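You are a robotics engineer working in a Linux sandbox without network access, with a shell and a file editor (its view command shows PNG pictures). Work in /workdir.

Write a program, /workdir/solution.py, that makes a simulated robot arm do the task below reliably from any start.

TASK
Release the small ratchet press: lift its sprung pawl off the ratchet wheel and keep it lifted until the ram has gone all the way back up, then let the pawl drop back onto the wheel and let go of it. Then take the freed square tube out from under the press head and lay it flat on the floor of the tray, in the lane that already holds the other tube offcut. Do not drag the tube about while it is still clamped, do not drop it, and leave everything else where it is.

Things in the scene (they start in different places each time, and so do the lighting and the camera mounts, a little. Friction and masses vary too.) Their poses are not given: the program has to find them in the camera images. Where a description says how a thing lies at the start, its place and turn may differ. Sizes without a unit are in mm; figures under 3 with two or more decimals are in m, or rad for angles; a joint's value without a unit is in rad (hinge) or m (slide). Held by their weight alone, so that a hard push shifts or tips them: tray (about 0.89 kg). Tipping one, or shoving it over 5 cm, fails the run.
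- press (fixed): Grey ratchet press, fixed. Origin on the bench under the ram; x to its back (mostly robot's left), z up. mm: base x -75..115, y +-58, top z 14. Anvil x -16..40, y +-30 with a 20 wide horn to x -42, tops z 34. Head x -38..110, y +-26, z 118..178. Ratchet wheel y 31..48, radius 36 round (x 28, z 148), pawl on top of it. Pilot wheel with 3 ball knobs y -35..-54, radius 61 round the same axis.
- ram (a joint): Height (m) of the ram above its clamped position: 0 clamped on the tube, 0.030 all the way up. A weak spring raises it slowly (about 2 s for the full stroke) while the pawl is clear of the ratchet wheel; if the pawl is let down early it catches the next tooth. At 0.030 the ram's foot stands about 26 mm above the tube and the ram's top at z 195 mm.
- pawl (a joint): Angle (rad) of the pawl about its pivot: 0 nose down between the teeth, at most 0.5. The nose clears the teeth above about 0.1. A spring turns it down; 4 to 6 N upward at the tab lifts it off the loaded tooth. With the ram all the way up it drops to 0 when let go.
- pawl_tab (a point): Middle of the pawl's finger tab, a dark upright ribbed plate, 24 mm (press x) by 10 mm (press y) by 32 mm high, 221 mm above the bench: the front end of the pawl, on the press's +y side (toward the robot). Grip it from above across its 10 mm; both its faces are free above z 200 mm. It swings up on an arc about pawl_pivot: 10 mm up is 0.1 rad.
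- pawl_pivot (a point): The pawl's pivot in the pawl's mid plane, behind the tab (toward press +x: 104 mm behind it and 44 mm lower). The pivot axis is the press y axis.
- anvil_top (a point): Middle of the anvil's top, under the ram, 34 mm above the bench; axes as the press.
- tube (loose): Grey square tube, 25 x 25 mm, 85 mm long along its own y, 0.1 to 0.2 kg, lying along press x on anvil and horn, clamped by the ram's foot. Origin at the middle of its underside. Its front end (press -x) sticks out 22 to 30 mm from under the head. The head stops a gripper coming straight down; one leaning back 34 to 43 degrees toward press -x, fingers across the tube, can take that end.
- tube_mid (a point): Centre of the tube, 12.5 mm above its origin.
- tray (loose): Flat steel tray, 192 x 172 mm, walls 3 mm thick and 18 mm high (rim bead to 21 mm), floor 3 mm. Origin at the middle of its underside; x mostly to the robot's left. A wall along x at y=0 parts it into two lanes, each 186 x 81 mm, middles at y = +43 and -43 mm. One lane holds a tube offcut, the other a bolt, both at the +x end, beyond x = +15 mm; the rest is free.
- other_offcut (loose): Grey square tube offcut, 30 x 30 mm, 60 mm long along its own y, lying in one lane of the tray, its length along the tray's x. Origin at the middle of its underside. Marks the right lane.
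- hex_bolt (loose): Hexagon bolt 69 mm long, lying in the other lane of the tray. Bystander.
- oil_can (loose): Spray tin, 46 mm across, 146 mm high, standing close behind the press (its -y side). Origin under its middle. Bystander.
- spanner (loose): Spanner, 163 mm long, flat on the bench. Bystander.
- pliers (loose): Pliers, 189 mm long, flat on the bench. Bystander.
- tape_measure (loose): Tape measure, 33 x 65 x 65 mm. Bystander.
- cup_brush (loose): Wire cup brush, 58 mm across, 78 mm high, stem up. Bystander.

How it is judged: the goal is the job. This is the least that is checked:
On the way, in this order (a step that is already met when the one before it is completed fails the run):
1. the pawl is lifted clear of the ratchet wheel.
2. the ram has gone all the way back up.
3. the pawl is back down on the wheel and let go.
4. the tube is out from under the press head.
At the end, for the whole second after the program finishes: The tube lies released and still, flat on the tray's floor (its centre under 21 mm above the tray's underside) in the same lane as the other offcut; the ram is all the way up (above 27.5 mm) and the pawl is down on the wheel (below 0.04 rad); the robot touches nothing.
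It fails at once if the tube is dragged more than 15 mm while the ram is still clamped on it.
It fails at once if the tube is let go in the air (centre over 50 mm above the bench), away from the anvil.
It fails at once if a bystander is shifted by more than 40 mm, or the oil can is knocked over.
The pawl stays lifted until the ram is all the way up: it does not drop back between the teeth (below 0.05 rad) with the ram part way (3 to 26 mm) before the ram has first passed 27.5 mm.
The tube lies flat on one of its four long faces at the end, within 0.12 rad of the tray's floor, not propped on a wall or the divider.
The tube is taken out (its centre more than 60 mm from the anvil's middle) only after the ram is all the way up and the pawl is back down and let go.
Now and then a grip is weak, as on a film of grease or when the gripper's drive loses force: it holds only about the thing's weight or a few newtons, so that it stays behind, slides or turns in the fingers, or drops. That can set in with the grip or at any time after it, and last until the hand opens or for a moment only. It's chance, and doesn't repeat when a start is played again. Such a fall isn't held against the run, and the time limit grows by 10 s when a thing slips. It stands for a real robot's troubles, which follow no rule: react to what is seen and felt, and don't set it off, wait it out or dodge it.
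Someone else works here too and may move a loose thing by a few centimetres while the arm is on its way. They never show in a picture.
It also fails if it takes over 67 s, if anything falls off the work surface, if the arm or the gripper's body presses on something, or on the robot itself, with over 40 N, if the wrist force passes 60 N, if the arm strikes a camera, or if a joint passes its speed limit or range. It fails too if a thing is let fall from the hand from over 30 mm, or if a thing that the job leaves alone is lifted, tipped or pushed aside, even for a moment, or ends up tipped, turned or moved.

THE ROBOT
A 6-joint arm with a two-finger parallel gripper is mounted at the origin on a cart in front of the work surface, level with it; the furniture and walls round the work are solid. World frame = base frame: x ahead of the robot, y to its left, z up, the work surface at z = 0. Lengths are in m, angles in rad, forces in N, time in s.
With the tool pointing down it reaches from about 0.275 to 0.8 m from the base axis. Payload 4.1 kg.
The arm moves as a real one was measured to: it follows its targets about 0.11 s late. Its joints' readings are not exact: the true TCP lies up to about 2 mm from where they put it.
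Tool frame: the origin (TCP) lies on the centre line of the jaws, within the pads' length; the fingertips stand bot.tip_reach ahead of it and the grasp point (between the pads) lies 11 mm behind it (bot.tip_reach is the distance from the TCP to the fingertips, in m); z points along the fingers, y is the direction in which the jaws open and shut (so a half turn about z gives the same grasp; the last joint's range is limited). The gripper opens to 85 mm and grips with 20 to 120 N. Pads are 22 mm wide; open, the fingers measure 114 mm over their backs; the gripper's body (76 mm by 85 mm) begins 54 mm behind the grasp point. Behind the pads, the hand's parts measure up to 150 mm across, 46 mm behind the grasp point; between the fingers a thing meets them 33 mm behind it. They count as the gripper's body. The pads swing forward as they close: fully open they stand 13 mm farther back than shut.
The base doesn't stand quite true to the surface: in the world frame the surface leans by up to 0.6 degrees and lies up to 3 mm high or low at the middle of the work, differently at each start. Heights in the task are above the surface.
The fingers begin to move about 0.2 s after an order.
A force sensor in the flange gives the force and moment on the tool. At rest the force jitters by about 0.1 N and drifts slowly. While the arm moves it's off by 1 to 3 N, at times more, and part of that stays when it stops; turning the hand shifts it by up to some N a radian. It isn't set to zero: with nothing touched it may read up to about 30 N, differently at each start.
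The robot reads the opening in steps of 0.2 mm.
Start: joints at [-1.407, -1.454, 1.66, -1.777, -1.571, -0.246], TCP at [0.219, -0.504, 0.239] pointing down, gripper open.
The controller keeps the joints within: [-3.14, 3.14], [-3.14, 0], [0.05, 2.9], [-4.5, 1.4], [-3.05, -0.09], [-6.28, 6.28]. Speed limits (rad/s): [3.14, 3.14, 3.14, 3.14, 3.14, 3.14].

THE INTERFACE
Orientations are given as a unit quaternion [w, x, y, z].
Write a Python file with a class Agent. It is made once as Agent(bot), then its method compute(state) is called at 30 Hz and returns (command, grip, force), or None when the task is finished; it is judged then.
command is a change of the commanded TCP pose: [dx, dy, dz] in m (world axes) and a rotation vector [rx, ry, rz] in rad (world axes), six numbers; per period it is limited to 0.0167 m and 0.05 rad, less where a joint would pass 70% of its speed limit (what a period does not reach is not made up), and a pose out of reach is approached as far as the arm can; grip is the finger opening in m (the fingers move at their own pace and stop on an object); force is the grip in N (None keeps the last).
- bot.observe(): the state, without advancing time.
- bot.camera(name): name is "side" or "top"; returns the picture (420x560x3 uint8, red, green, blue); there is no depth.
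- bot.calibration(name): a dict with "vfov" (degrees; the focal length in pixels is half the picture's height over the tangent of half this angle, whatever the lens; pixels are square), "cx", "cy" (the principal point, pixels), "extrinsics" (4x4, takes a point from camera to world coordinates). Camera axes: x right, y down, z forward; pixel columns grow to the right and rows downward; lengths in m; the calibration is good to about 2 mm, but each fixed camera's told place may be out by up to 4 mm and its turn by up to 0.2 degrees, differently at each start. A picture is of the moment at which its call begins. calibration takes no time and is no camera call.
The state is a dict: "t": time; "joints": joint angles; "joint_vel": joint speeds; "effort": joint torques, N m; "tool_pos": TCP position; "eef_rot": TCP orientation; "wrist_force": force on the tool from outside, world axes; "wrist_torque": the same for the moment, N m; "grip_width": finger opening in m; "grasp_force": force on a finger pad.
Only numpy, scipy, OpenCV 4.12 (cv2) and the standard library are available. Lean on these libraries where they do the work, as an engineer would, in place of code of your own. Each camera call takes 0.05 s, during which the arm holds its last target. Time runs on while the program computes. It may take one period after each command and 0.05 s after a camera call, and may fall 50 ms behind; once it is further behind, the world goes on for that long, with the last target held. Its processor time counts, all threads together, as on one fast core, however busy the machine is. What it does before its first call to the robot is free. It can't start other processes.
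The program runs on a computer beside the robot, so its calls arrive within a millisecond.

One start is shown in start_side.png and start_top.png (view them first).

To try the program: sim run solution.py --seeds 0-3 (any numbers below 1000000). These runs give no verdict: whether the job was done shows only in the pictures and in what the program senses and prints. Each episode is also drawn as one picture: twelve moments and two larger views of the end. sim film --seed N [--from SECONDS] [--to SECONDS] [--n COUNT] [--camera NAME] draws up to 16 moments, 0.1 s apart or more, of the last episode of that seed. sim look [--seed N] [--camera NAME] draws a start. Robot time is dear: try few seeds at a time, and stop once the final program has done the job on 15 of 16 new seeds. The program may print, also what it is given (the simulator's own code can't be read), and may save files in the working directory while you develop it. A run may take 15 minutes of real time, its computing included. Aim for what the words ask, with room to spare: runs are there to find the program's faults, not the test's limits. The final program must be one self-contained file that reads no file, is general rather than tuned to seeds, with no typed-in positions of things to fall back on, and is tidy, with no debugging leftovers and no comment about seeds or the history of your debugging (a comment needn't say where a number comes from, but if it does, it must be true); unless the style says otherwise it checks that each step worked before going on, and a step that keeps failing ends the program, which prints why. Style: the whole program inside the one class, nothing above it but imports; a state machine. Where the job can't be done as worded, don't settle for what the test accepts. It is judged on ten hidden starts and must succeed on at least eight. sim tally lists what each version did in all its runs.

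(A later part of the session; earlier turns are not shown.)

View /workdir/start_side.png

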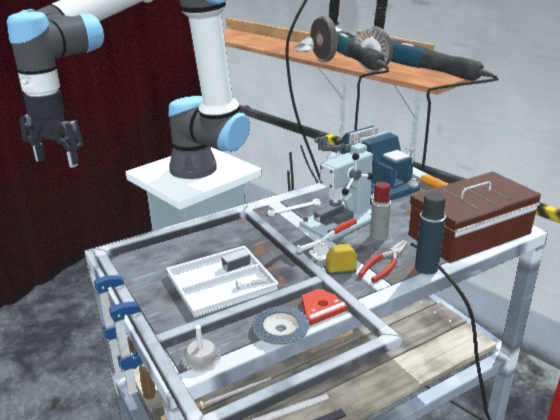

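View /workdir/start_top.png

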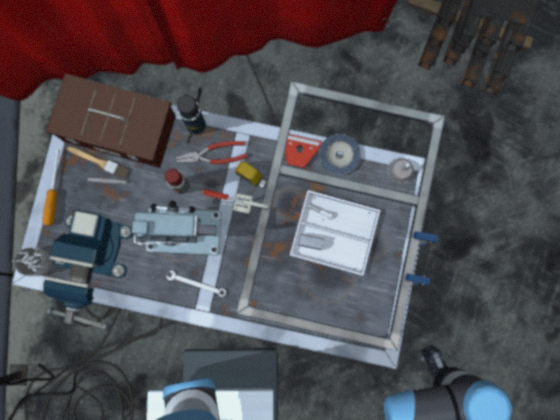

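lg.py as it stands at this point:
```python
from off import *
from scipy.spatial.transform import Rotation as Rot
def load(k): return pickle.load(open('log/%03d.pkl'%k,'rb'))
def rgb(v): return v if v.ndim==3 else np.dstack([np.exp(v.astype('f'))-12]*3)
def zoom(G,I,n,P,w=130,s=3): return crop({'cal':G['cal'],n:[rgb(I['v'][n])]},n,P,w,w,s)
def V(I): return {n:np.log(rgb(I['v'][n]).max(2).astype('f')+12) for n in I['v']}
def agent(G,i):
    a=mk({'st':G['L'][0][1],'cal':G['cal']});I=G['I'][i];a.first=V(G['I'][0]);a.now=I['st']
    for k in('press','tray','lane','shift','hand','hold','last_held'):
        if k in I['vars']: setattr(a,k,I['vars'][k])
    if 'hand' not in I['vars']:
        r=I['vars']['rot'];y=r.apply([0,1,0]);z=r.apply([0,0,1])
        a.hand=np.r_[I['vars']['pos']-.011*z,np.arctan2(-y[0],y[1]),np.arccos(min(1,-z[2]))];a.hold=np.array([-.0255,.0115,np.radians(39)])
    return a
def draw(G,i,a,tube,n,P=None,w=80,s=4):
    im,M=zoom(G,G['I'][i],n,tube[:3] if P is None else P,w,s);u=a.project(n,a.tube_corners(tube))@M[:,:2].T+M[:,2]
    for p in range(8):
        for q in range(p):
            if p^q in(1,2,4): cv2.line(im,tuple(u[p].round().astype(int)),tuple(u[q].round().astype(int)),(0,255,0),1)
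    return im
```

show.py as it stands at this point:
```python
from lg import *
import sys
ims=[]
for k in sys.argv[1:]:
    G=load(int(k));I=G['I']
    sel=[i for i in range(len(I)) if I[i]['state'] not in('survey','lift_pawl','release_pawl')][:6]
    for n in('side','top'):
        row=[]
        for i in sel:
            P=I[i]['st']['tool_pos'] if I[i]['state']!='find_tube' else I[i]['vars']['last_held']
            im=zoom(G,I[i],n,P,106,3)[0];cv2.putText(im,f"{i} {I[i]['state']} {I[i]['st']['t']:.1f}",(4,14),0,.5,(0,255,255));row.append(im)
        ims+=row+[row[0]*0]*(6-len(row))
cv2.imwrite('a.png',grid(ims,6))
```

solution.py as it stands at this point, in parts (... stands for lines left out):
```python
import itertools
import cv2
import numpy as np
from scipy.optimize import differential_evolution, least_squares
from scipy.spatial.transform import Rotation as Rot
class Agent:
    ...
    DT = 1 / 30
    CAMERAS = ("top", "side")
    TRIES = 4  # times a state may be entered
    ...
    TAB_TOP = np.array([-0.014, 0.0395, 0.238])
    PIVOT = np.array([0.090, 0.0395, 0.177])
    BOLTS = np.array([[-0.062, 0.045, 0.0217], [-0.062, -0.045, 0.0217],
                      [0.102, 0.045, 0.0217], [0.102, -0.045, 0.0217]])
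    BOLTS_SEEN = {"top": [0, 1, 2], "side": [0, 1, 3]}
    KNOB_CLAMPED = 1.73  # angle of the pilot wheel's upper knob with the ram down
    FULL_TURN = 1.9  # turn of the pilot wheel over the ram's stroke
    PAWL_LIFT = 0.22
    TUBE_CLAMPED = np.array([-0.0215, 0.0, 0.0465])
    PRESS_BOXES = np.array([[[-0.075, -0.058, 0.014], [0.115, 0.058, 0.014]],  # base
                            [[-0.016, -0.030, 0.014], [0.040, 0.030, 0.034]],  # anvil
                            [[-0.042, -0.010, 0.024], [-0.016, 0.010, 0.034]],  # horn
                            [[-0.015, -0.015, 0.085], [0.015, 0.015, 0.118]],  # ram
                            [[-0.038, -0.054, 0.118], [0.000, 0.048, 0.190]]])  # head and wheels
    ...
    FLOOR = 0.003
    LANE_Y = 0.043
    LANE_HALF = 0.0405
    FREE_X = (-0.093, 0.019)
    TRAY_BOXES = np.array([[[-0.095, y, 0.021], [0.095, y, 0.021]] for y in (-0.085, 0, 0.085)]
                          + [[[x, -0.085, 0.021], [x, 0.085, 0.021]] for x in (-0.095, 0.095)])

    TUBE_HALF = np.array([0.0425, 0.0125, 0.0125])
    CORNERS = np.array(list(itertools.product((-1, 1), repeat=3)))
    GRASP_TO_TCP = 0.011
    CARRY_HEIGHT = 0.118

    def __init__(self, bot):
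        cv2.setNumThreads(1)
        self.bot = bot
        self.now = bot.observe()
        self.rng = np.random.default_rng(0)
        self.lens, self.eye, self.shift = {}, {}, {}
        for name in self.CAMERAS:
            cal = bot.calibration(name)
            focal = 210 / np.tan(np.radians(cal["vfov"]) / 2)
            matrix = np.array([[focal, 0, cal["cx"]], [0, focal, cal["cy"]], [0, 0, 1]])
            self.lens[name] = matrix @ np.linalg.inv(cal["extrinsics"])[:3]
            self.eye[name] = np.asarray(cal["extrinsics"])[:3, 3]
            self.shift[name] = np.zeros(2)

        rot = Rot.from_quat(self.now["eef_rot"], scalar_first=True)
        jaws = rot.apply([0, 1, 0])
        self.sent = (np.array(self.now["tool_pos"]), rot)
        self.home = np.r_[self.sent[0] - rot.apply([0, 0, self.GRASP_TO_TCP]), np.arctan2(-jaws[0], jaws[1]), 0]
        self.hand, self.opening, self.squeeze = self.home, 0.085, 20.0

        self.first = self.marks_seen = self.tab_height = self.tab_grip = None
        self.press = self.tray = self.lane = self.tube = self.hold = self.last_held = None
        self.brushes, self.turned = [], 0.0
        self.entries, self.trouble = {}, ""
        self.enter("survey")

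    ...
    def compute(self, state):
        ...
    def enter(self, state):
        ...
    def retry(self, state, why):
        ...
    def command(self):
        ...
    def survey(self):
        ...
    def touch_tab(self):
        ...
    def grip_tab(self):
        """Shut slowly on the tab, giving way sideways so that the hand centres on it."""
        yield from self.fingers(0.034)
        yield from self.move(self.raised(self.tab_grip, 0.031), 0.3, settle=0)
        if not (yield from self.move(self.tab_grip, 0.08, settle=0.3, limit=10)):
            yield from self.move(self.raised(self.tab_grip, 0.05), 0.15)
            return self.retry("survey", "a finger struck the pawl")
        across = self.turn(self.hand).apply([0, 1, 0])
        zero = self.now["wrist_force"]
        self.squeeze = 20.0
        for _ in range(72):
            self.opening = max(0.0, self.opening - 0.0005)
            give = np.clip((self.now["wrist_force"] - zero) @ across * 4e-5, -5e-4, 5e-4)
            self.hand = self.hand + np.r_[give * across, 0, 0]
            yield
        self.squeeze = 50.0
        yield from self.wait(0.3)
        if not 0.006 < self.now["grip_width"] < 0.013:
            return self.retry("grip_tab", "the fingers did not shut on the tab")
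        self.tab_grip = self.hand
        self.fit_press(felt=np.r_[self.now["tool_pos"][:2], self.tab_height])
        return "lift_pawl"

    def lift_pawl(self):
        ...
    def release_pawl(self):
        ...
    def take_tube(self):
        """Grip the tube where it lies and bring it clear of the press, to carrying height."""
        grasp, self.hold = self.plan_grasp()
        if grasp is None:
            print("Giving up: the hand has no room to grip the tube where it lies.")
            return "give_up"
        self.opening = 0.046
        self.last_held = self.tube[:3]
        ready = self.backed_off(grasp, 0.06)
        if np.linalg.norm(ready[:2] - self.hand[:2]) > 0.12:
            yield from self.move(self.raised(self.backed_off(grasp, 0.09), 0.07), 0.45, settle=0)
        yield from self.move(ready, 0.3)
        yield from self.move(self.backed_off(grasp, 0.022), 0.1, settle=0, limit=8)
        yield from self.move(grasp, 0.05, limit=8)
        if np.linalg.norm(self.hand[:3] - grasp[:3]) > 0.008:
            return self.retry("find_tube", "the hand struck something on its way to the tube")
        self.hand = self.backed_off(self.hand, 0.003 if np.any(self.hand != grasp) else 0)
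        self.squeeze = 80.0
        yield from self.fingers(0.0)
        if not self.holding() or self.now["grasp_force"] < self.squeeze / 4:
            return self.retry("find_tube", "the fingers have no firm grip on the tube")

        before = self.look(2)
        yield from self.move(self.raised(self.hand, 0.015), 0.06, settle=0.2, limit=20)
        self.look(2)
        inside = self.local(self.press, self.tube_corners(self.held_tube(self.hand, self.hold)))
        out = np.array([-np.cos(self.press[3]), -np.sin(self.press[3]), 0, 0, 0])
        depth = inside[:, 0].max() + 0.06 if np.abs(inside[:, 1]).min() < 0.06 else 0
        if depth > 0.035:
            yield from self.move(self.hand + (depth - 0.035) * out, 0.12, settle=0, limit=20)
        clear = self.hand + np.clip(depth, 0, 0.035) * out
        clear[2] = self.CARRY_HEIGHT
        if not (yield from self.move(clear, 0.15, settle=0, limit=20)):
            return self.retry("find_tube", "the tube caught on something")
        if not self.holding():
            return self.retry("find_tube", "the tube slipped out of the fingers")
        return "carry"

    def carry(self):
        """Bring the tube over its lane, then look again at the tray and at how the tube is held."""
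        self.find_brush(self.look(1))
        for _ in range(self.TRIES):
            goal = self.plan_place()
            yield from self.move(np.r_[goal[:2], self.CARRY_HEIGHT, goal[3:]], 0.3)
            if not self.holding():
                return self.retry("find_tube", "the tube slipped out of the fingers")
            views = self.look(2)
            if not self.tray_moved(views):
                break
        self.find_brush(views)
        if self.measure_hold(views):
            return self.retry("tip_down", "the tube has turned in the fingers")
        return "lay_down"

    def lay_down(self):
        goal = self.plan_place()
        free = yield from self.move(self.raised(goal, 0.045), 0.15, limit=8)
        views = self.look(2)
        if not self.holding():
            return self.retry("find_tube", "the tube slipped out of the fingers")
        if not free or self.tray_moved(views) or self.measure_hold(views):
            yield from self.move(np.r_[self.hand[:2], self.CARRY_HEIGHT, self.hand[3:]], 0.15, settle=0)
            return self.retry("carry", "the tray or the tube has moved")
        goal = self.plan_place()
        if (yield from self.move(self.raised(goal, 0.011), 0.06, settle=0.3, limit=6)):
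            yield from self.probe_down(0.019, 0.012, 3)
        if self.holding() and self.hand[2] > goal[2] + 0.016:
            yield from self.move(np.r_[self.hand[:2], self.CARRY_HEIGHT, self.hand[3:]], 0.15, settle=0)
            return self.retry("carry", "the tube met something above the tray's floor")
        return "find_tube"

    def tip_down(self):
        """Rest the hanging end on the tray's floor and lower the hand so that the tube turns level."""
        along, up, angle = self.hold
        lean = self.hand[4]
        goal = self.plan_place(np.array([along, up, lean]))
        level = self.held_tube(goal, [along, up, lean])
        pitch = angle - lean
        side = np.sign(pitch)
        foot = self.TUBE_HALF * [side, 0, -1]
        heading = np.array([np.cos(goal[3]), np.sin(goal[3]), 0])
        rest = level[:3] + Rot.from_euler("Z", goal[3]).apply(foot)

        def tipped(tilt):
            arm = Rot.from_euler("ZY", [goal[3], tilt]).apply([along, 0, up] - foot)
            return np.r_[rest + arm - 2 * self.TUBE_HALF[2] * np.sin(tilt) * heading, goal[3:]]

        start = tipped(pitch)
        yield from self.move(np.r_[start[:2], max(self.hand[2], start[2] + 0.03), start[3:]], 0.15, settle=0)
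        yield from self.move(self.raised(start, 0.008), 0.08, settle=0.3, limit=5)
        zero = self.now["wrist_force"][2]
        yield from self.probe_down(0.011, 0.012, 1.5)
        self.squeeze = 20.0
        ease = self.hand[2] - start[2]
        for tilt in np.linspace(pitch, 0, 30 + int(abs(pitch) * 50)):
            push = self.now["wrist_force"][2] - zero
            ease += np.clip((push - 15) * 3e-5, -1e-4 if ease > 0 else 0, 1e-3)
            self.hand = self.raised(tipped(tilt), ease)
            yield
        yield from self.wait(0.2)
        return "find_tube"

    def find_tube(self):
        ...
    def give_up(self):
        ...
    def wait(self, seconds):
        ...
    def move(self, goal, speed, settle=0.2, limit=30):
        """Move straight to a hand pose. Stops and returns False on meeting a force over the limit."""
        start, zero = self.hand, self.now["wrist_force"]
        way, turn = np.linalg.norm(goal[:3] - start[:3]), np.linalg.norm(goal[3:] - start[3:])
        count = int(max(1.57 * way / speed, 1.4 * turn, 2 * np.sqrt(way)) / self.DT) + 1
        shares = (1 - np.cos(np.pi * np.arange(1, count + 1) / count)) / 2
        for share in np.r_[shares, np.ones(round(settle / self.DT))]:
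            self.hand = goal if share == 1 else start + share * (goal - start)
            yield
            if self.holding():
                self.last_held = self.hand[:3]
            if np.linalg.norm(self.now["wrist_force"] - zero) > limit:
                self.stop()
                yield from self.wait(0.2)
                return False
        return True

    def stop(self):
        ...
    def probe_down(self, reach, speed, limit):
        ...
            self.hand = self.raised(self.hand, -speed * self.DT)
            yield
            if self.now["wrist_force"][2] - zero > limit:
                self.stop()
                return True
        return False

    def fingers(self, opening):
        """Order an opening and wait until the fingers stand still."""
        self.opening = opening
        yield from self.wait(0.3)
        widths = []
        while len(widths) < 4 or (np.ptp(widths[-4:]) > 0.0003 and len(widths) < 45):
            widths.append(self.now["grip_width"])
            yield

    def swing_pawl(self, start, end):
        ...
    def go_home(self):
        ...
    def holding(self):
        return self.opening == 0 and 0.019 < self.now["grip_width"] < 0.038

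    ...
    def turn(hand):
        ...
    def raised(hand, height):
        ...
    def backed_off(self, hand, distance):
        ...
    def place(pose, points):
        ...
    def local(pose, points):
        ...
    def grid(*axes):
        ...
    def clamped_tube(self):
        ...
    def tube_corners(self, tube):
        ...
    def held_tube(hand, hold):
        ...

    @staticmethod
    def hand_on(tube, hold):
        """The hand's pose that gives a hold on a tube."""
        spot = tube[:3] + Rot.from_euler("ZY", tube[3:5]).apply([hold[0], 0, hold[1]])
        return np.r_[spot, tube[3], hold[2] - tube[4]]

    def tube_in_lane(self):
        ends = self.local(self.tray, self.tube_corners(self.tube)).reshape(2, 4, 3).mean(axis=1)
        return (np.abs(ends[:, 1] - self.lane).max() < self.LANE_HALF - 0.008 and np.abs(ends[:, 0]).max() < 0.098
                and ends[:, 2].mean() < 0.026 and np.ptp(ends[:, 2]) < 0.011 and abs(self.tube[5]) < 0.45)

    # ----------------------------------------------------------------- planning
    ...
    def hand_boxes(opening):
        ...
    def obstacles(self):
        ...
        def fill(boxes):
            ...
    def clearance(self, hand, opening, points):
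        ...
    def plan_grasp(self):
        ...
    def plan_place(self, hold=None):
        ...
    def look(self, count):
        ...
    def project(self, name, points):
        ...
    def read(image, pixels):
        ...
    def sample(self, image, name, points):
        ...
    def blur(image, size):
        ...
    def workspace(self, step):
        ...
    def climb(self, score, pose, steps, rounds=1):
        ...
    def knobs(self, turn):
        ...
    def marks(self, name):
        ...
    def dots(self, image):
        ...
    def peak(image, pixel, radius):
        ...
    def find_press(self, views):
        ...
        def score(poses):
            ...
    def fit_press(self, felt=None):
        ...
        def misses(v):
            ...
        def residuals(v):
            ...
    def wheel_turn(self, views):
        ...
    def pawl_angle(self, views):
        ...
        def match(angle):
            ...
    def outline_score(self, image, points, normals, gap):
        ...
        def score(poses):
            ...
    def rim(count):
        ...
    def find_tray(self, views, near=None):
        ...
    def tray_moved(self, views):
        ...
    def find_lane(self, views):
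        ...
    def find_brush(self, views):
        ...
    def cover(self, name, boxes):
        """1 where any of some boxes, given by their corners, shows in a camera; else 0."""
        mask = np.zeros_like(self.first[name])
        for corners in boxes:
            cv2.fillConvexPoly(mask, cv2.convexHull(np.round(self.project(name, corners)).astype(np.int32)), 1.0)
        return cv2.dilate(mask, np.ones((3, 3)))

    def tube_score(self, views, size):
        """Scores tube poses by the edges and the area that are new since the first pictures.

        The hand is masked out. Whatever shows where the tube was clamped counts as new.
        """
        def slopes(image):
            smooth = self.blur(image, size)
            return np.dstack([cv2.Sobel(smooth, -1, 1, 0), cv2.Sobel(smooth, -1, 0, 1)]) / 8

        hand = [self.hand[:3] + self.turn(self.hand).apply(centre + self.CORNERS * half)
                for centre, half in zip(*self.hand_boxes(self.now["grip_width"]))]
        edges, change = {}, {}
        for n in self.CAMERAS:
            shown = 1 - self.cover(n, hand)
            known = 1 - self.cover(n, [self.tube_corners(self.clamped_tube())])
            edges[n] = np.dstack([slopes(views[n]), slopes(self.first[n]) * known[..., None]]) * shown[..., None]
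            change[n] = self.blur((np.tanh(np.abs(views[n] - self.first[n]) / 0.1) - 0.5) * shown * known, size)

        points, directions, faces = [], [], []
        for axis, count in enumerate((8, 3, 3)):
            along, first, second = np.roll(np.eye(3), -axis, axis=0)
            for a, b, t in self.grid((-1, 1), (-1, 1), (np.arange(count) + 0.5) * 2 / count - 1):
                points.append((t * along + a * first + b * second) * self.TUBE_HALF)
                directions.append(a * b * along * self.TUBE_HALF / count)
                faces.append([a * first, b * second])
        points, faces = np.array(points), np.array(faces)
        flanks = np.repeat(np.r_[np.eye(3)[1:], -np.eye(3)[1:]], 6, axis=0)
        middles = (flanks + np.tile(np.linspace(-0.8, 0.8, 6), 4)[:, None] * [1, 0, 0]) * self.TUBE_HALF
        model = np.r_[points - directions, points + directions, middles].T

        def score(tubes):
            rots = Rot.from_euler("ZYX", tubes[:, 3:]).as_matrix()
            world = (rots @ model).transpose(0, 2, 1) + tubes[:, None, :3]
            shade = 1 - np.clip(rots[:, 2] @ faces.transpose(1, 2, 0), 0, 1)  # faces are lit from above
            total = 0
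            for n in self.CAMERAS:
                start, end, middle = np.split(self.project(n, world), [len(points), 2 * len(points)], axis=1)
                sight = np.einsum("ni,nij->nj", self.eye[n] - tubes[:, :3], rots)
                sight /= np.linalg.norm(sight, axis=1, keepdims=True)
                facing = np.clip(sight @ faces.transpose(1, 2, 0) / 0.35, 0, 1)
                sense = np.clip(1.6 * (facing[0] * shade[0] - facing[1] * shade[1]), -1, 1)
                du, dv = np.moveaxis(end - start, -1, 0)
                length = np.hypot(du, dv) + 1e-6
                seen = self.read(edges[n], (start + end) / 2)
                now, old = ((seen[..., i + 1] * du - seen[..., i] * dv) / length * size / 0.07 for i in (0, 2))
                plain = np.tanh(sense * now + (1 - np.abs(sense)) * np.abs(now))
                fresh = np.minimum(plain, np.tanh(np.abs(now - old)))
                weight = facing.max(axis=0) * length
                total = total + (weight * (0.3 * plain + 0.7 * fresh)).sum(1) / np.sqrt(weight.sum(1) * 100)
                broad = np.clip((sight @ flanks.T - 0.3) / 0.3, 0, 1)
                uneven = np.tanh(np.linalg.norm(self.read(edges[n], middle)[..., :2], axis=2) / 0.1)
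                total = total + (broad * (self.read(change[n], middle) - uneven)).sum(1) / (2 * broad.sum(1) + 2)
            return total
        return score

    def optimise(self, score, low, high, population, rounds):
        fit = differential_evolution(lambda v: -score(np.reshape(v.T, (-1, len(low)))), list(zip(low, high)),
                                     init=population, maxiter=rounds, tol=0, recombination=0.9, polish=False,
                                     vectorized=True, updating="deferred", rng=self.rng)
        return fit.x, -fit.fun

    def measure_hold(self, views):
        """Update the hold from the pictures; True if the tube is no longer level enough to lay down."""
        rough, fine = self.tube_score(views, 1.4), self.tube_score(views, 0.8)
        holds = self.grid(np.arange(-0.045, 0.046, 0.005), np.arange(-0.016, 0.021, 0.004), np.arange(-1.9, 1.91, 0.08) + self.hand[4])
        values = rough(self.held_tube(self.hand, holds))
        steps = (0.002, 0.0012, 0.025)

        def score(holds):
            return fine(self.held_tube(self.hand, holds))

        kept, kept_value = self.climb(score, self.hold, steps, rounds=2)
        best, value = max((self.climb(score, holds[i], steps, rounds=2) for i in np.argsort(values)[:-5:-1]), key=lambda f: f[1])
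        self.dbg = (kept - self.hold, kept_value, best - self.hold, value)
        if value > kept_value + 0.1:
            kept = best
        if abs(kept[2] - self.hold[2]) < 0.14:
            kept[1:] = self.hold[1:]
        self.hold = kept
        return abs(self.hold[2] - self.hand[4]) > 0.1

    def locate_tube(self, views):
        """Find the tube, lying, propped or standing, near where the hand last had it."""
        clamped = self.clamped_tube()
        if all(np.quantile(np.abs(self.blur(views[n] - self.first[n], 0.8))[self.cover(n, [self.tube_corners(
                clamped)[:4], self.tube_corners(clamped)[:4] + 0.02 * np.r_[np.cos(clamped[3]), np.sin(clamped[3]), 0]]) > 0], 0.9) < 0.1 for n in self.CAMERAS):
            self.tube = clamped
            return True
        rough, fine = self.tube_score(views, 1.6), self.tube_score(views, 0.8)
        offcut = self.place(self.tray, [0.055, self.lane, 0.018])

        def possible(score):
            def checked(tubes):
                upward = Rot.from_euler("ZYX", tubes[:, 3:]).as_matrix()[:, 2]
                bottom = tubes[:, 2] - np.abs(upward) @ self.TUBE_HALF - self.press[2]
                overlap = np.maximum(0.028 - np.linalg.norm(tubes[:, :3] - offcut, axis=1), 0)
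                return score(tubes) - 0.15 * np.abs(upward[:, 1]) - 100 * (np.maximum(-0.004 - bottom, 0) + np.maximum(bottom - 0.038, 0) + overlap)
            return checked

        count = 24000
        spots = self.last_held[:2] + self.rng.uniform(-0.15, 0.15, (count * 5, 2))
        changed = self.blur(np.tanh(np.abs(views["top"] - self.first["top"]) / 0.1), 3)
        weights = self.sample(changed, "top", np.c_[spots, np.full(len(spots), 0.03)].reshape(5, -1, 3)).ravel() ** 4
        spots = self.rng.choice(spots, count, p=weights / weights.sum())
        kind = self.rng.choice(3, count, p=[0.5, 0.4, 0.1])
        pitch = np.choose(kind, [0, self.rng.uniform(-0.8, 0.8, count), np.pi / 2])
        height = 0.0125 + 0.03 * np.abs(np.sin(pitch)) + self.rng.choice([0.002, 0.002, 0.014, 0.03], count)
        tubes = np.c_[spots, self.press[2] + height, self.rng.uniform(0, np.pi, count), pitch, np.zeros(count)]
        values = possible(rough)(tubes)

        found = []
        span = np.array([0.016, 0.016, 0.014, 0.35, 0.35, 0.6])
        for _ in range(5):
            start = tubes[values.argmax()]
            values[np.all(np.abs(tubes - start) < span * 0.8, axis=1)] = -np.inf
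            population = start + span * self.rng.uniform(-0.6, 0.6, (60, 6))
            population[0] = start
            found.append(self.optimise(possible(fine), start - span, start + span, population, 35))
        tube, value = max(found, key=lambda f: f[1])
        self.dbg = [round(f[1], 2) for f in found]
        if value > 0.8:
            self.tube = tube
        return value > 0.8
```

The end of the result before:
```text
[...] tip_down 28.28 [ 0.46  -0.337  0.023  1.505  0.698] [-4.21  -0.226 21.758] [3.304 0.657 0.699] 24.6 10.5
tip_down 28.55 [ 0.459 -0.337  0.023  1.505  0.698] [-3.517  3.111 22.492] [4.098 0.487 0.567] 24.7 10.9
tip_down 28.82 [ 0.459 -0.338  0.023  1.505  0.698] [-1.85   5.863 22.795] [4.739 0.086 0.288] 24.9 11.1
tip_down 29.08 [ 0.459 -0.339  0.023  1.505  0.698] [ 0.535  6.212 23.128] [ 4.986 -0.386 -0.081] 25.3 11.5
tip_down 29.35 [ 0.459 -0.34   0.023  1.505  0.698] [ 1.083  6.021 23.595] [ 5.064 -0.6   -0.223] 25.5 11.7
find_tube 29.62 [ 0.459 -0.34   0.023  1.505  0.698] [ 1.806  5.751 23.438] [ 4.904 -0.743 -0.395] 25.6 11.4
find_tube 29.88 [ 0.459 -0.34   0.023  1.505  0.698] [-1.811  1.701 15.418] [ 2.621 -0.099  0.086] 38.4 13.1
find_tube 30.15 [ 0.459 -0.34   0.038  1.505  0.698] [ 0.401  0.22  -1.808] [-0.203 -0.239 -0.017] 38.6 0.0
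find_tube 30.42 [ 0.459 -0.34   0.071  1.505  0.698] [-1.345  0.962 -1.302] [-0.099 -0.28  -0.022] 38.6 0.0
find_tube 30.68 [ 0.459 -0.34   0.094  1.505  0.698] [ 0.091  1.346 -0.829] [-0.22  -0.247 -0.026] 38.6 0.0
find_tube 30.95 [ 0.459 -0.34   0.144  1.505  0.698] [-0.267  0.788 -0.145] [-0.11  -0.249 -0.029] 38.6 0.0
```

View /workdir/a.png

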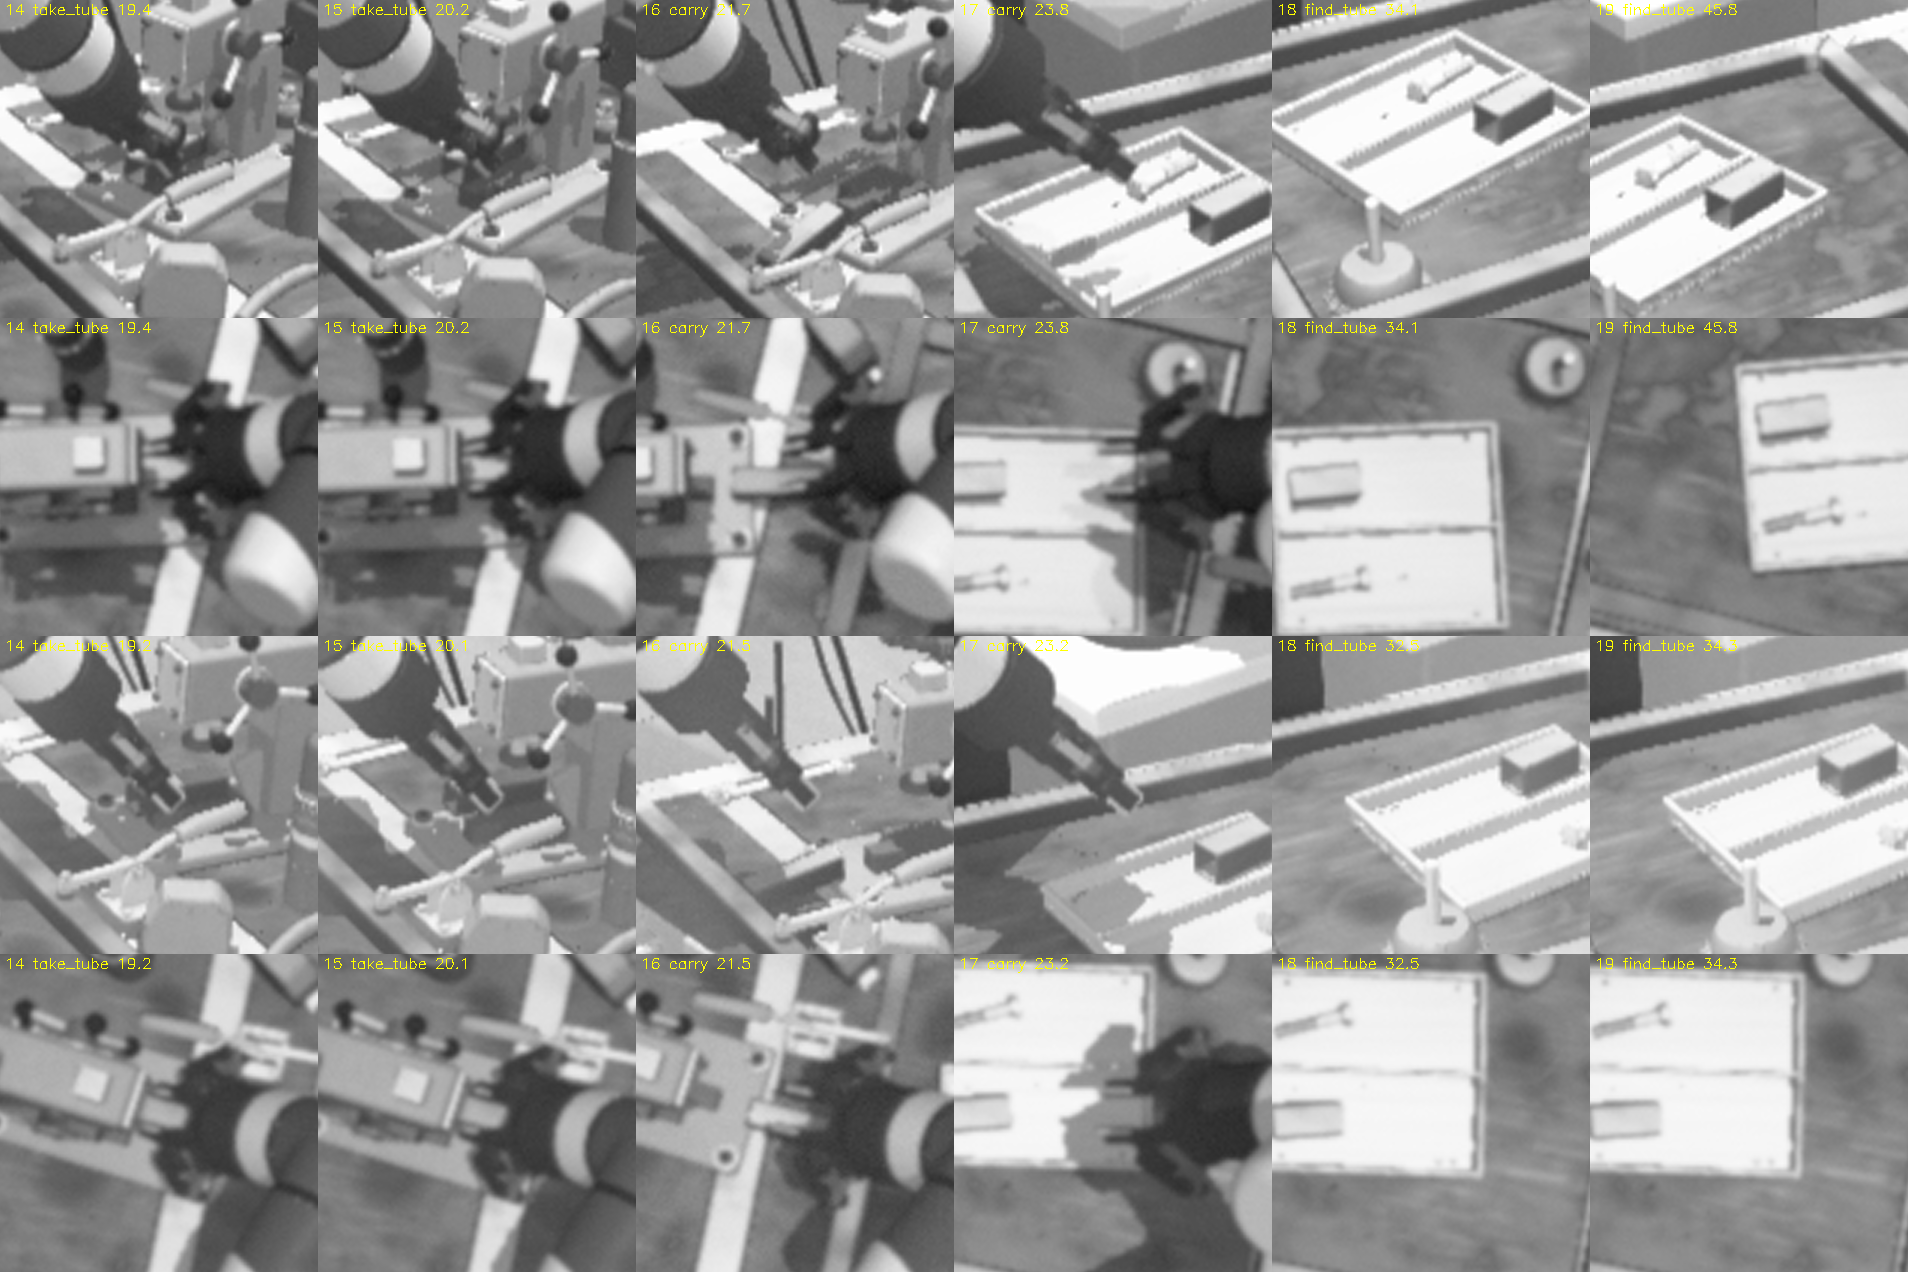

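```bash
cd /workdir; python3 - <<'E'
s=open('solution.py').read()
def rep(a,b):
    global s
    assert a in s,a
    s=s.replace(a,b)
def between(a,b,new):
    global s
    i=s.index(a);j=s.index(b,i) if b else len(s);s=s[:i]+new+s[j:]
between("    def measure_hold",None,'''    def measure_hold(self, views):
        """Update the hold from the pictures; False if no tube shows in the hand."""
        rough, fine = self.tube_score(views, 1.4), self.tube_score(views, 0.8)

        def score(holds):
            return fine(self.held_tube(self.hand, holds))

        steps = (0.002, 0.0012, 0.025)
        hold, value = self.climb(score, self.hold, steps, rounds=2)
        self.dbg = [hold - self.hold, value]
        if value < 0.8 or abs(hold[2] - self.hold[2]) > 0.14:
            holds = self.grid(np.arange(-0.05, 0.051, 0.005), np.arange(-0.016, 0.021, 0.004),
                              np.arange(-1.9, 1.91, 0.08) + self.hand[4])
            holds = holds[holds[:, 0] * (holds[:, 2] - self.hand[4]) < 0.006]  # the long end hangs, not the short one
            starts = holds[np.argsort(rough(self.held_tube(self.hand, holds)))[-4:]]
            other, other_value = max((self.climb(score, start, steps, rounds=2) for start in starts), key=lambda f: f[1])
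            self.dbg += [other - self.hold, other_value]
            if other_value > value + 0.08:
                hold, value = other, other_value
        if abs(hold[2] - self.hold[2]) < 0.14:
            hold[1:] = self.hold[1:]
        self.hold = hold
        return value > 0.3

    def tube_unmoved(self, views):
        """True if the tube's front end looks as it did in the first pictures."""
        end = self.tube_corners(self.clamped_tube())
        end[4:] = 0.75 * end[:4] + 0.25 * end[4:]
        return all(np.quantile(np.abs(self.blur(views[n] - self.first[n], 0.8))[self.cover(n, [end]) > 0], 0.9) < 0.1
                   for n in self.CAMERAS)

    def tube_guesses(self, views, count=20000):
        """Random lying, propped and standing poses where the top view has changed between press and tray."""
        share = self.rng.uniform(0, 1, (count * 5, 1))
        spots = share * self.press[:2] + (1 - share) * self.tray[:2] + self.rng.uniform(-0.2, 0.2, (count * 5, 2))
        old, known = self.background("top")
        changed = self.blur(np.tanh(np.abs(self.blur(views["top"] - old, 1)) / 0.1) * np.maximum(known, 0.7), 2.5)
        weights = self.sample(changed, "top", np.c_[spots, np.full(len(spots), 0.03)].reshape(5, -1, 3)).ravel() ** 4
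        spots = self.rng.choice(spots, count, p=weights / weights.sum())
        pitch = np.choose(self.rng.choice(3, count, p=[0.4, 0.5, 0.1]), [0, self.rng.normal(0, 0.35, count), np.pi / 2])
        height = 0.0125 + 0.03 * np.abs(np.sin(pitch)) + self.rng.choice([0.002, 0.002, 0.014, 0.032], count)
        return np.c_[spots, self.press[2] + height, self.rng.uniform(0, np.pi, count), pitch, np.zeros(count)]

    def locate_tube(self, views):
        """Find the tube: first where it is thought to be, then anywhere it may have fallen."""
        if self.tube_unmoved(views):
            self.tube = self.clamped_tube()
            return True
        others = self.place(self.tray, [[0.055, self.lane, 0.018], [0.055, -self.lane, 0.005]])

        def plausible(score):
            def checked(tubes):
                upward = Rot.from_euler("ZYX", tubes[:, 3:]).as_matrix()[:, 2]
                bottom = tubes[:, 2] - np.abs(upward) @ self.TUBE_HALF - self.press[2]
                gaps = np.linalg.norm(tubes[:, None, :3] - others, axis=2) - [0.028, 0.018]
                faults = np.minimum(np.c_[bottom + 0.004, 0.038 - bottom, gaps], 0).sum(1)
                return score(tubes) - 0.15 * np.abs(upward[:, 1]) + 100 * faults
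            return checked

        fine = plausible(self.tube_score(views, 0.8))
        span = np.array([0.016, 0.016, 0.014, 0.35, 0.35, 0.7])
        found = [self.refine(fine, self.tube, span)]
        if found[0][1] < 1.45:
            tubes = self.tube_guesses(views)
            values = plausible(self.tube_score(views, 1.5))(tubes)
            for _ in range(4):
                start = tubes[values.argmax()]
                values[np.all(np.abs(tubes - start) < span * 0.8, axis=1)] = -np.inf
                found.append(self.refine(fine, start, span))
        tube, value = max(found, key=lambda f: f[1])
        self.dbg = [round(f[1], 2) for f in found]
        if value > 0.8:
            self.tube = tube
        return value > 0.8
''')
between("    def optimise","    def measure_hold",'''    def refine(self, score, tube, span):
        """The best tube pose within a span of a first guess, and its score."""
        population = tube + span * self.rng.uniform(-0.6, 0.6, (60, 6))
        population[0] = tube
        fit = differential_evolution(lambda v: -score(v.T), list(zip(tube - span, tube + span)), init=population,
                                     maxiter=35, tol=0, recombination=0.9, polish=False, vectorized=True,
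                                     updating="deferred", rng=self.rng)
        return fit.x, -fit.fun

''')
rep('''    def tube_score(self''','''    def background(self, name):
        """The first picture with the tray put where it is now, and a mask of where it shows what is behind the tube."""
        image = self.first[name]
        known = 1 - self.cover(name, [self.tube_corners(self.clamped_tube())])
        box = self.CORNERS * [0.099, 0.089, 0.015] + [0, 0, 0.015]
        old, new = self.place(self.first_tray, box), self.place(self.tray, box)
        if np.linalg.norm(new - old, axis=1).max() > 0.003:
            corners = [self.project(name, (c[::2] + c[1::2]) / 2).astype(np.float32) for c in (old, new)]
            shifted = cv2.warpPerspective(image, cv2.getPerspectiveTransform(*corners), image.shape[::-1])
            tray = self.cover(name, [new])
            image = np.where(tray > 0, shifted, image)
            known *= np.maximum(tray, 1 - self.cover(name, [old]))
        return image, known

    def tube_score(self''')
rep('''        """Scores tube poses by the edges and the area that are new since the first pictures.

        The hand is masked out. Whatever shows where the tube was clamped counts as new.
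        """
''','''        """Scores tube poses by new edges of the right sense round even, changed faces; the hand is masked out."""
''')
rep('''            known = 1 - self.cover(n, [self.tube_corners(self.clamped_tube())])
            edges[n] = np.dstack([slopes(views[n]), slopes(self.first[n]) * known[..., None]]) * shown[..., None]
            change[n] = self.blur((np.tanh(np.abs(views[n] - self.first[n]) / 0.1) - 0.5) * shown * known, size)
''','''            old, known = self.background(n)
            edges[n] = np.dstack([slopes(views[n]), slopes(old) * known[..., None]]) * shown[..., None]
            change[n] = self.blur((np.tanh(np.abs(views[n] - old) / 0.1) - 0.5) * shown * known, size)
''')
rep('''        self.fit_press(felt=np.r_[self.now["tool_pos"][:2], self.tab_height])
''','''        self.fit_press(felt=np.r_[self.now["tool_pos"][:2], self.tab_height])
        self.find_tray(self.first, near=self.tray)
        self.first_tray = self.tray
''')
rep("self.press = self.tray = self.lane = self.tube = self.hold = self.last_held = None","self.press = self.tray = self.first_tray = self.lane = self.tube = self.hold = None")
rep("        self.last_held = self.tube[:3]\n","")
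rep('''            if self.holding():
                self.last_held = self.hand[:3]
''','')
rep('''0.019 < self.now["grip_width"] < 0.038''','''0.019 < self.now["grip_width"] < 0.038 and self.now["grasp_force"] > 0''')
between("        self.hand = self.backed_off(self.hand, 0.003","        inside = self.local",'''        if not np.array_equal(self.hand, grasp):
            yield from self.move(self.backed_off(self.hand, 0.003), 0.05)
        empty = yield from self.moment()
        self.squeeze = 80.0
        yield from self.fingers(0.0)
        if not self.holding() or self.now["grasp_force"] < self.squeeze / 4:
            return self.retry("find_tube", "the fingers have no firm grip on the tube")

        gripped = self.hand
        yield from self.move(self.raised(gripped, 0.015), 0.06, limit=20)
        lever = self.SENSOR_TO_GRASP * np.sin(gripped[4]) - self.hold[0]
        weight = (yield from self.moment()) - empty
        self.dbg = [weight / lever]
        if abs(lever) > 0.12 and weight / lever < 0.75 * self.LIGHTEST_TUBE:
            yield from self.move(gripped, 0.04, limit=8)
            return self.retry("find_tube", "the hand does not bear the tube's weight")
''')
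rep('''    def fingers(self''','''    def moment(self):
        """The mean wrist moment about the jaws' axis over a short rest."""
        readings = []
        for _ in range(5):
            yield
            readings.append(self.now["wrist_torque"])
        return np.mean(readings, axis=0) @ self.turn(self.hand).apply([0, 1, 0])

    def fingers(self''')
rep("    GRASP_TO_TCP = 0.011\n","    LIGHTEST_TUBE = 0.98  # N\n    GRASP_TO_TCP = 0.011\n    SENSOR_TO_GRASP = 0.24\n")
between("        self.find_brush(views)\n        if self.measure_hold","        goal = self.plan_place()\n        if (yield",'''        self.find_brush(views)
        if not self.measure_hold(views):
            return self.retry("carry", "the tube does not show in the hand")
        if self.tube_hangs():
            return self.retry("tip_down", "the tube has turned in the fingers")
        return "lay_down"

    def lay_down(self):
        goal = self.plan_place()
        free = yield from self.move(self.raised(goal, 0.045), 0.15, limit=8)
        views = self.look(2)
        if not self.holding():
            return self.retry("find_tube", "the tube slipped out of the fingers")
        if not free or self.tray_moved(views) or not self.measure_hold(views) or self.tube_hangs():
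            yield from self.move(np.r_[self.hand[:2], self.CARRY_HEIGHT, self.hand[3:]], 0.15, settle=0)
            return self.retry("carry", "the tray or the tube has moved")
''')
rep('''            return self.retry("carry", "the tube met something above the tray's floor")
''','''            return self.retry("carry", "the tube met something above the tray's floor")
        self.tube = self.held_tube(self.hand, self.hold)
''')
rep('''        yield from self.wait(0.2)
        return "find_tube"
''','''        yield from self.wait(0.2)
        self.tube = level
        return "find_tube"
''')
rep("np.clip((push - 15) * 3e-5, -1e-4 if ease > 0 else 0, 1e-3)","np.clip((push - 12) * 6e-5, -1e-4 if ease > 0 else 0, 2e-3)")
rep('''    def tube_in_lane''','''    def tube_hangs(self):
        return abs(self.hold[2] - self.hand[4]) > 0.1

    def tube_in_lane''')
open('solution.py','w').write(s)
E
sed -i "s/for k in('press',/a.first_tray=None\n    for k in('first_tray','tube','press',/; s/    return a$/    if a.first_tray is None: t=a.tray;a.find_tray(a.first,t);a.first_tray=a.tray;a.tray=t\n    return a/" lg.py
sed -i "s/I\[i\]\['vars'\]\['last_held'\]/(I[i+1] if i+1<len(I) else I[i])['vars']['tube'][:3]/" show.py
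cat > t2.py <<'E'
from lg import *
ims=[]
for k,i in((673323,18),(673323,19),(674098,18)):
    G=load(k);I=G['I'];a=agent(G,i);a.tray_moved(V(I[i]));t=time.time();print(a.locate_tube(V(I[i])),a.dbg,a.tube,time.time()-t)
    t=time.time();g,h=a.plan_grasp();print(g,h,time.time()-t)
    ims+=[draw(G,i,a,a.tube,n,w=100,s=5) for n in('side','top')]
cv2.imwrite('a.png',grid(ims,2))
E
python3 t2.py
```

View /workdir/a.png

```text
True [np.float64(0.59), np.float64(1.45), np.float64(1.44), np.float64(1.45), np.float64(1.45)] [ 0.583 -0.058  0.025  1.562 -0.148  0.407] 1.4721357822418213
[ 0.583 -0.06   0.036  1.626  0.149] [0.    0.011 0.   ] 0.009788751602172852
True [np.float64(-0.05), np.float64(1.45), np.float64(1.44), np.float64(1.45), np.float64(1.45)] [ 0.583 -0.058  0.025  1.562 -0.151  0.41 ] 1.1334710121154785
[ 0.583 -0.06   0.035  1.627  0.151] [0.    0.011 0.   ] 0.009400367736816406
True [np.float64(0.62), np.float64(1.49), np.float64(1.55), np.float64(1.55), np.float64(1.55)] [ 0.551 -0.065  0.022  1.337 -0.167 -0.082] 1.2870757579803467
[ 0.55  -0.067  0.033  1.323  0.167] [0.    0.011 0.   ] 0.009675264358520508
```

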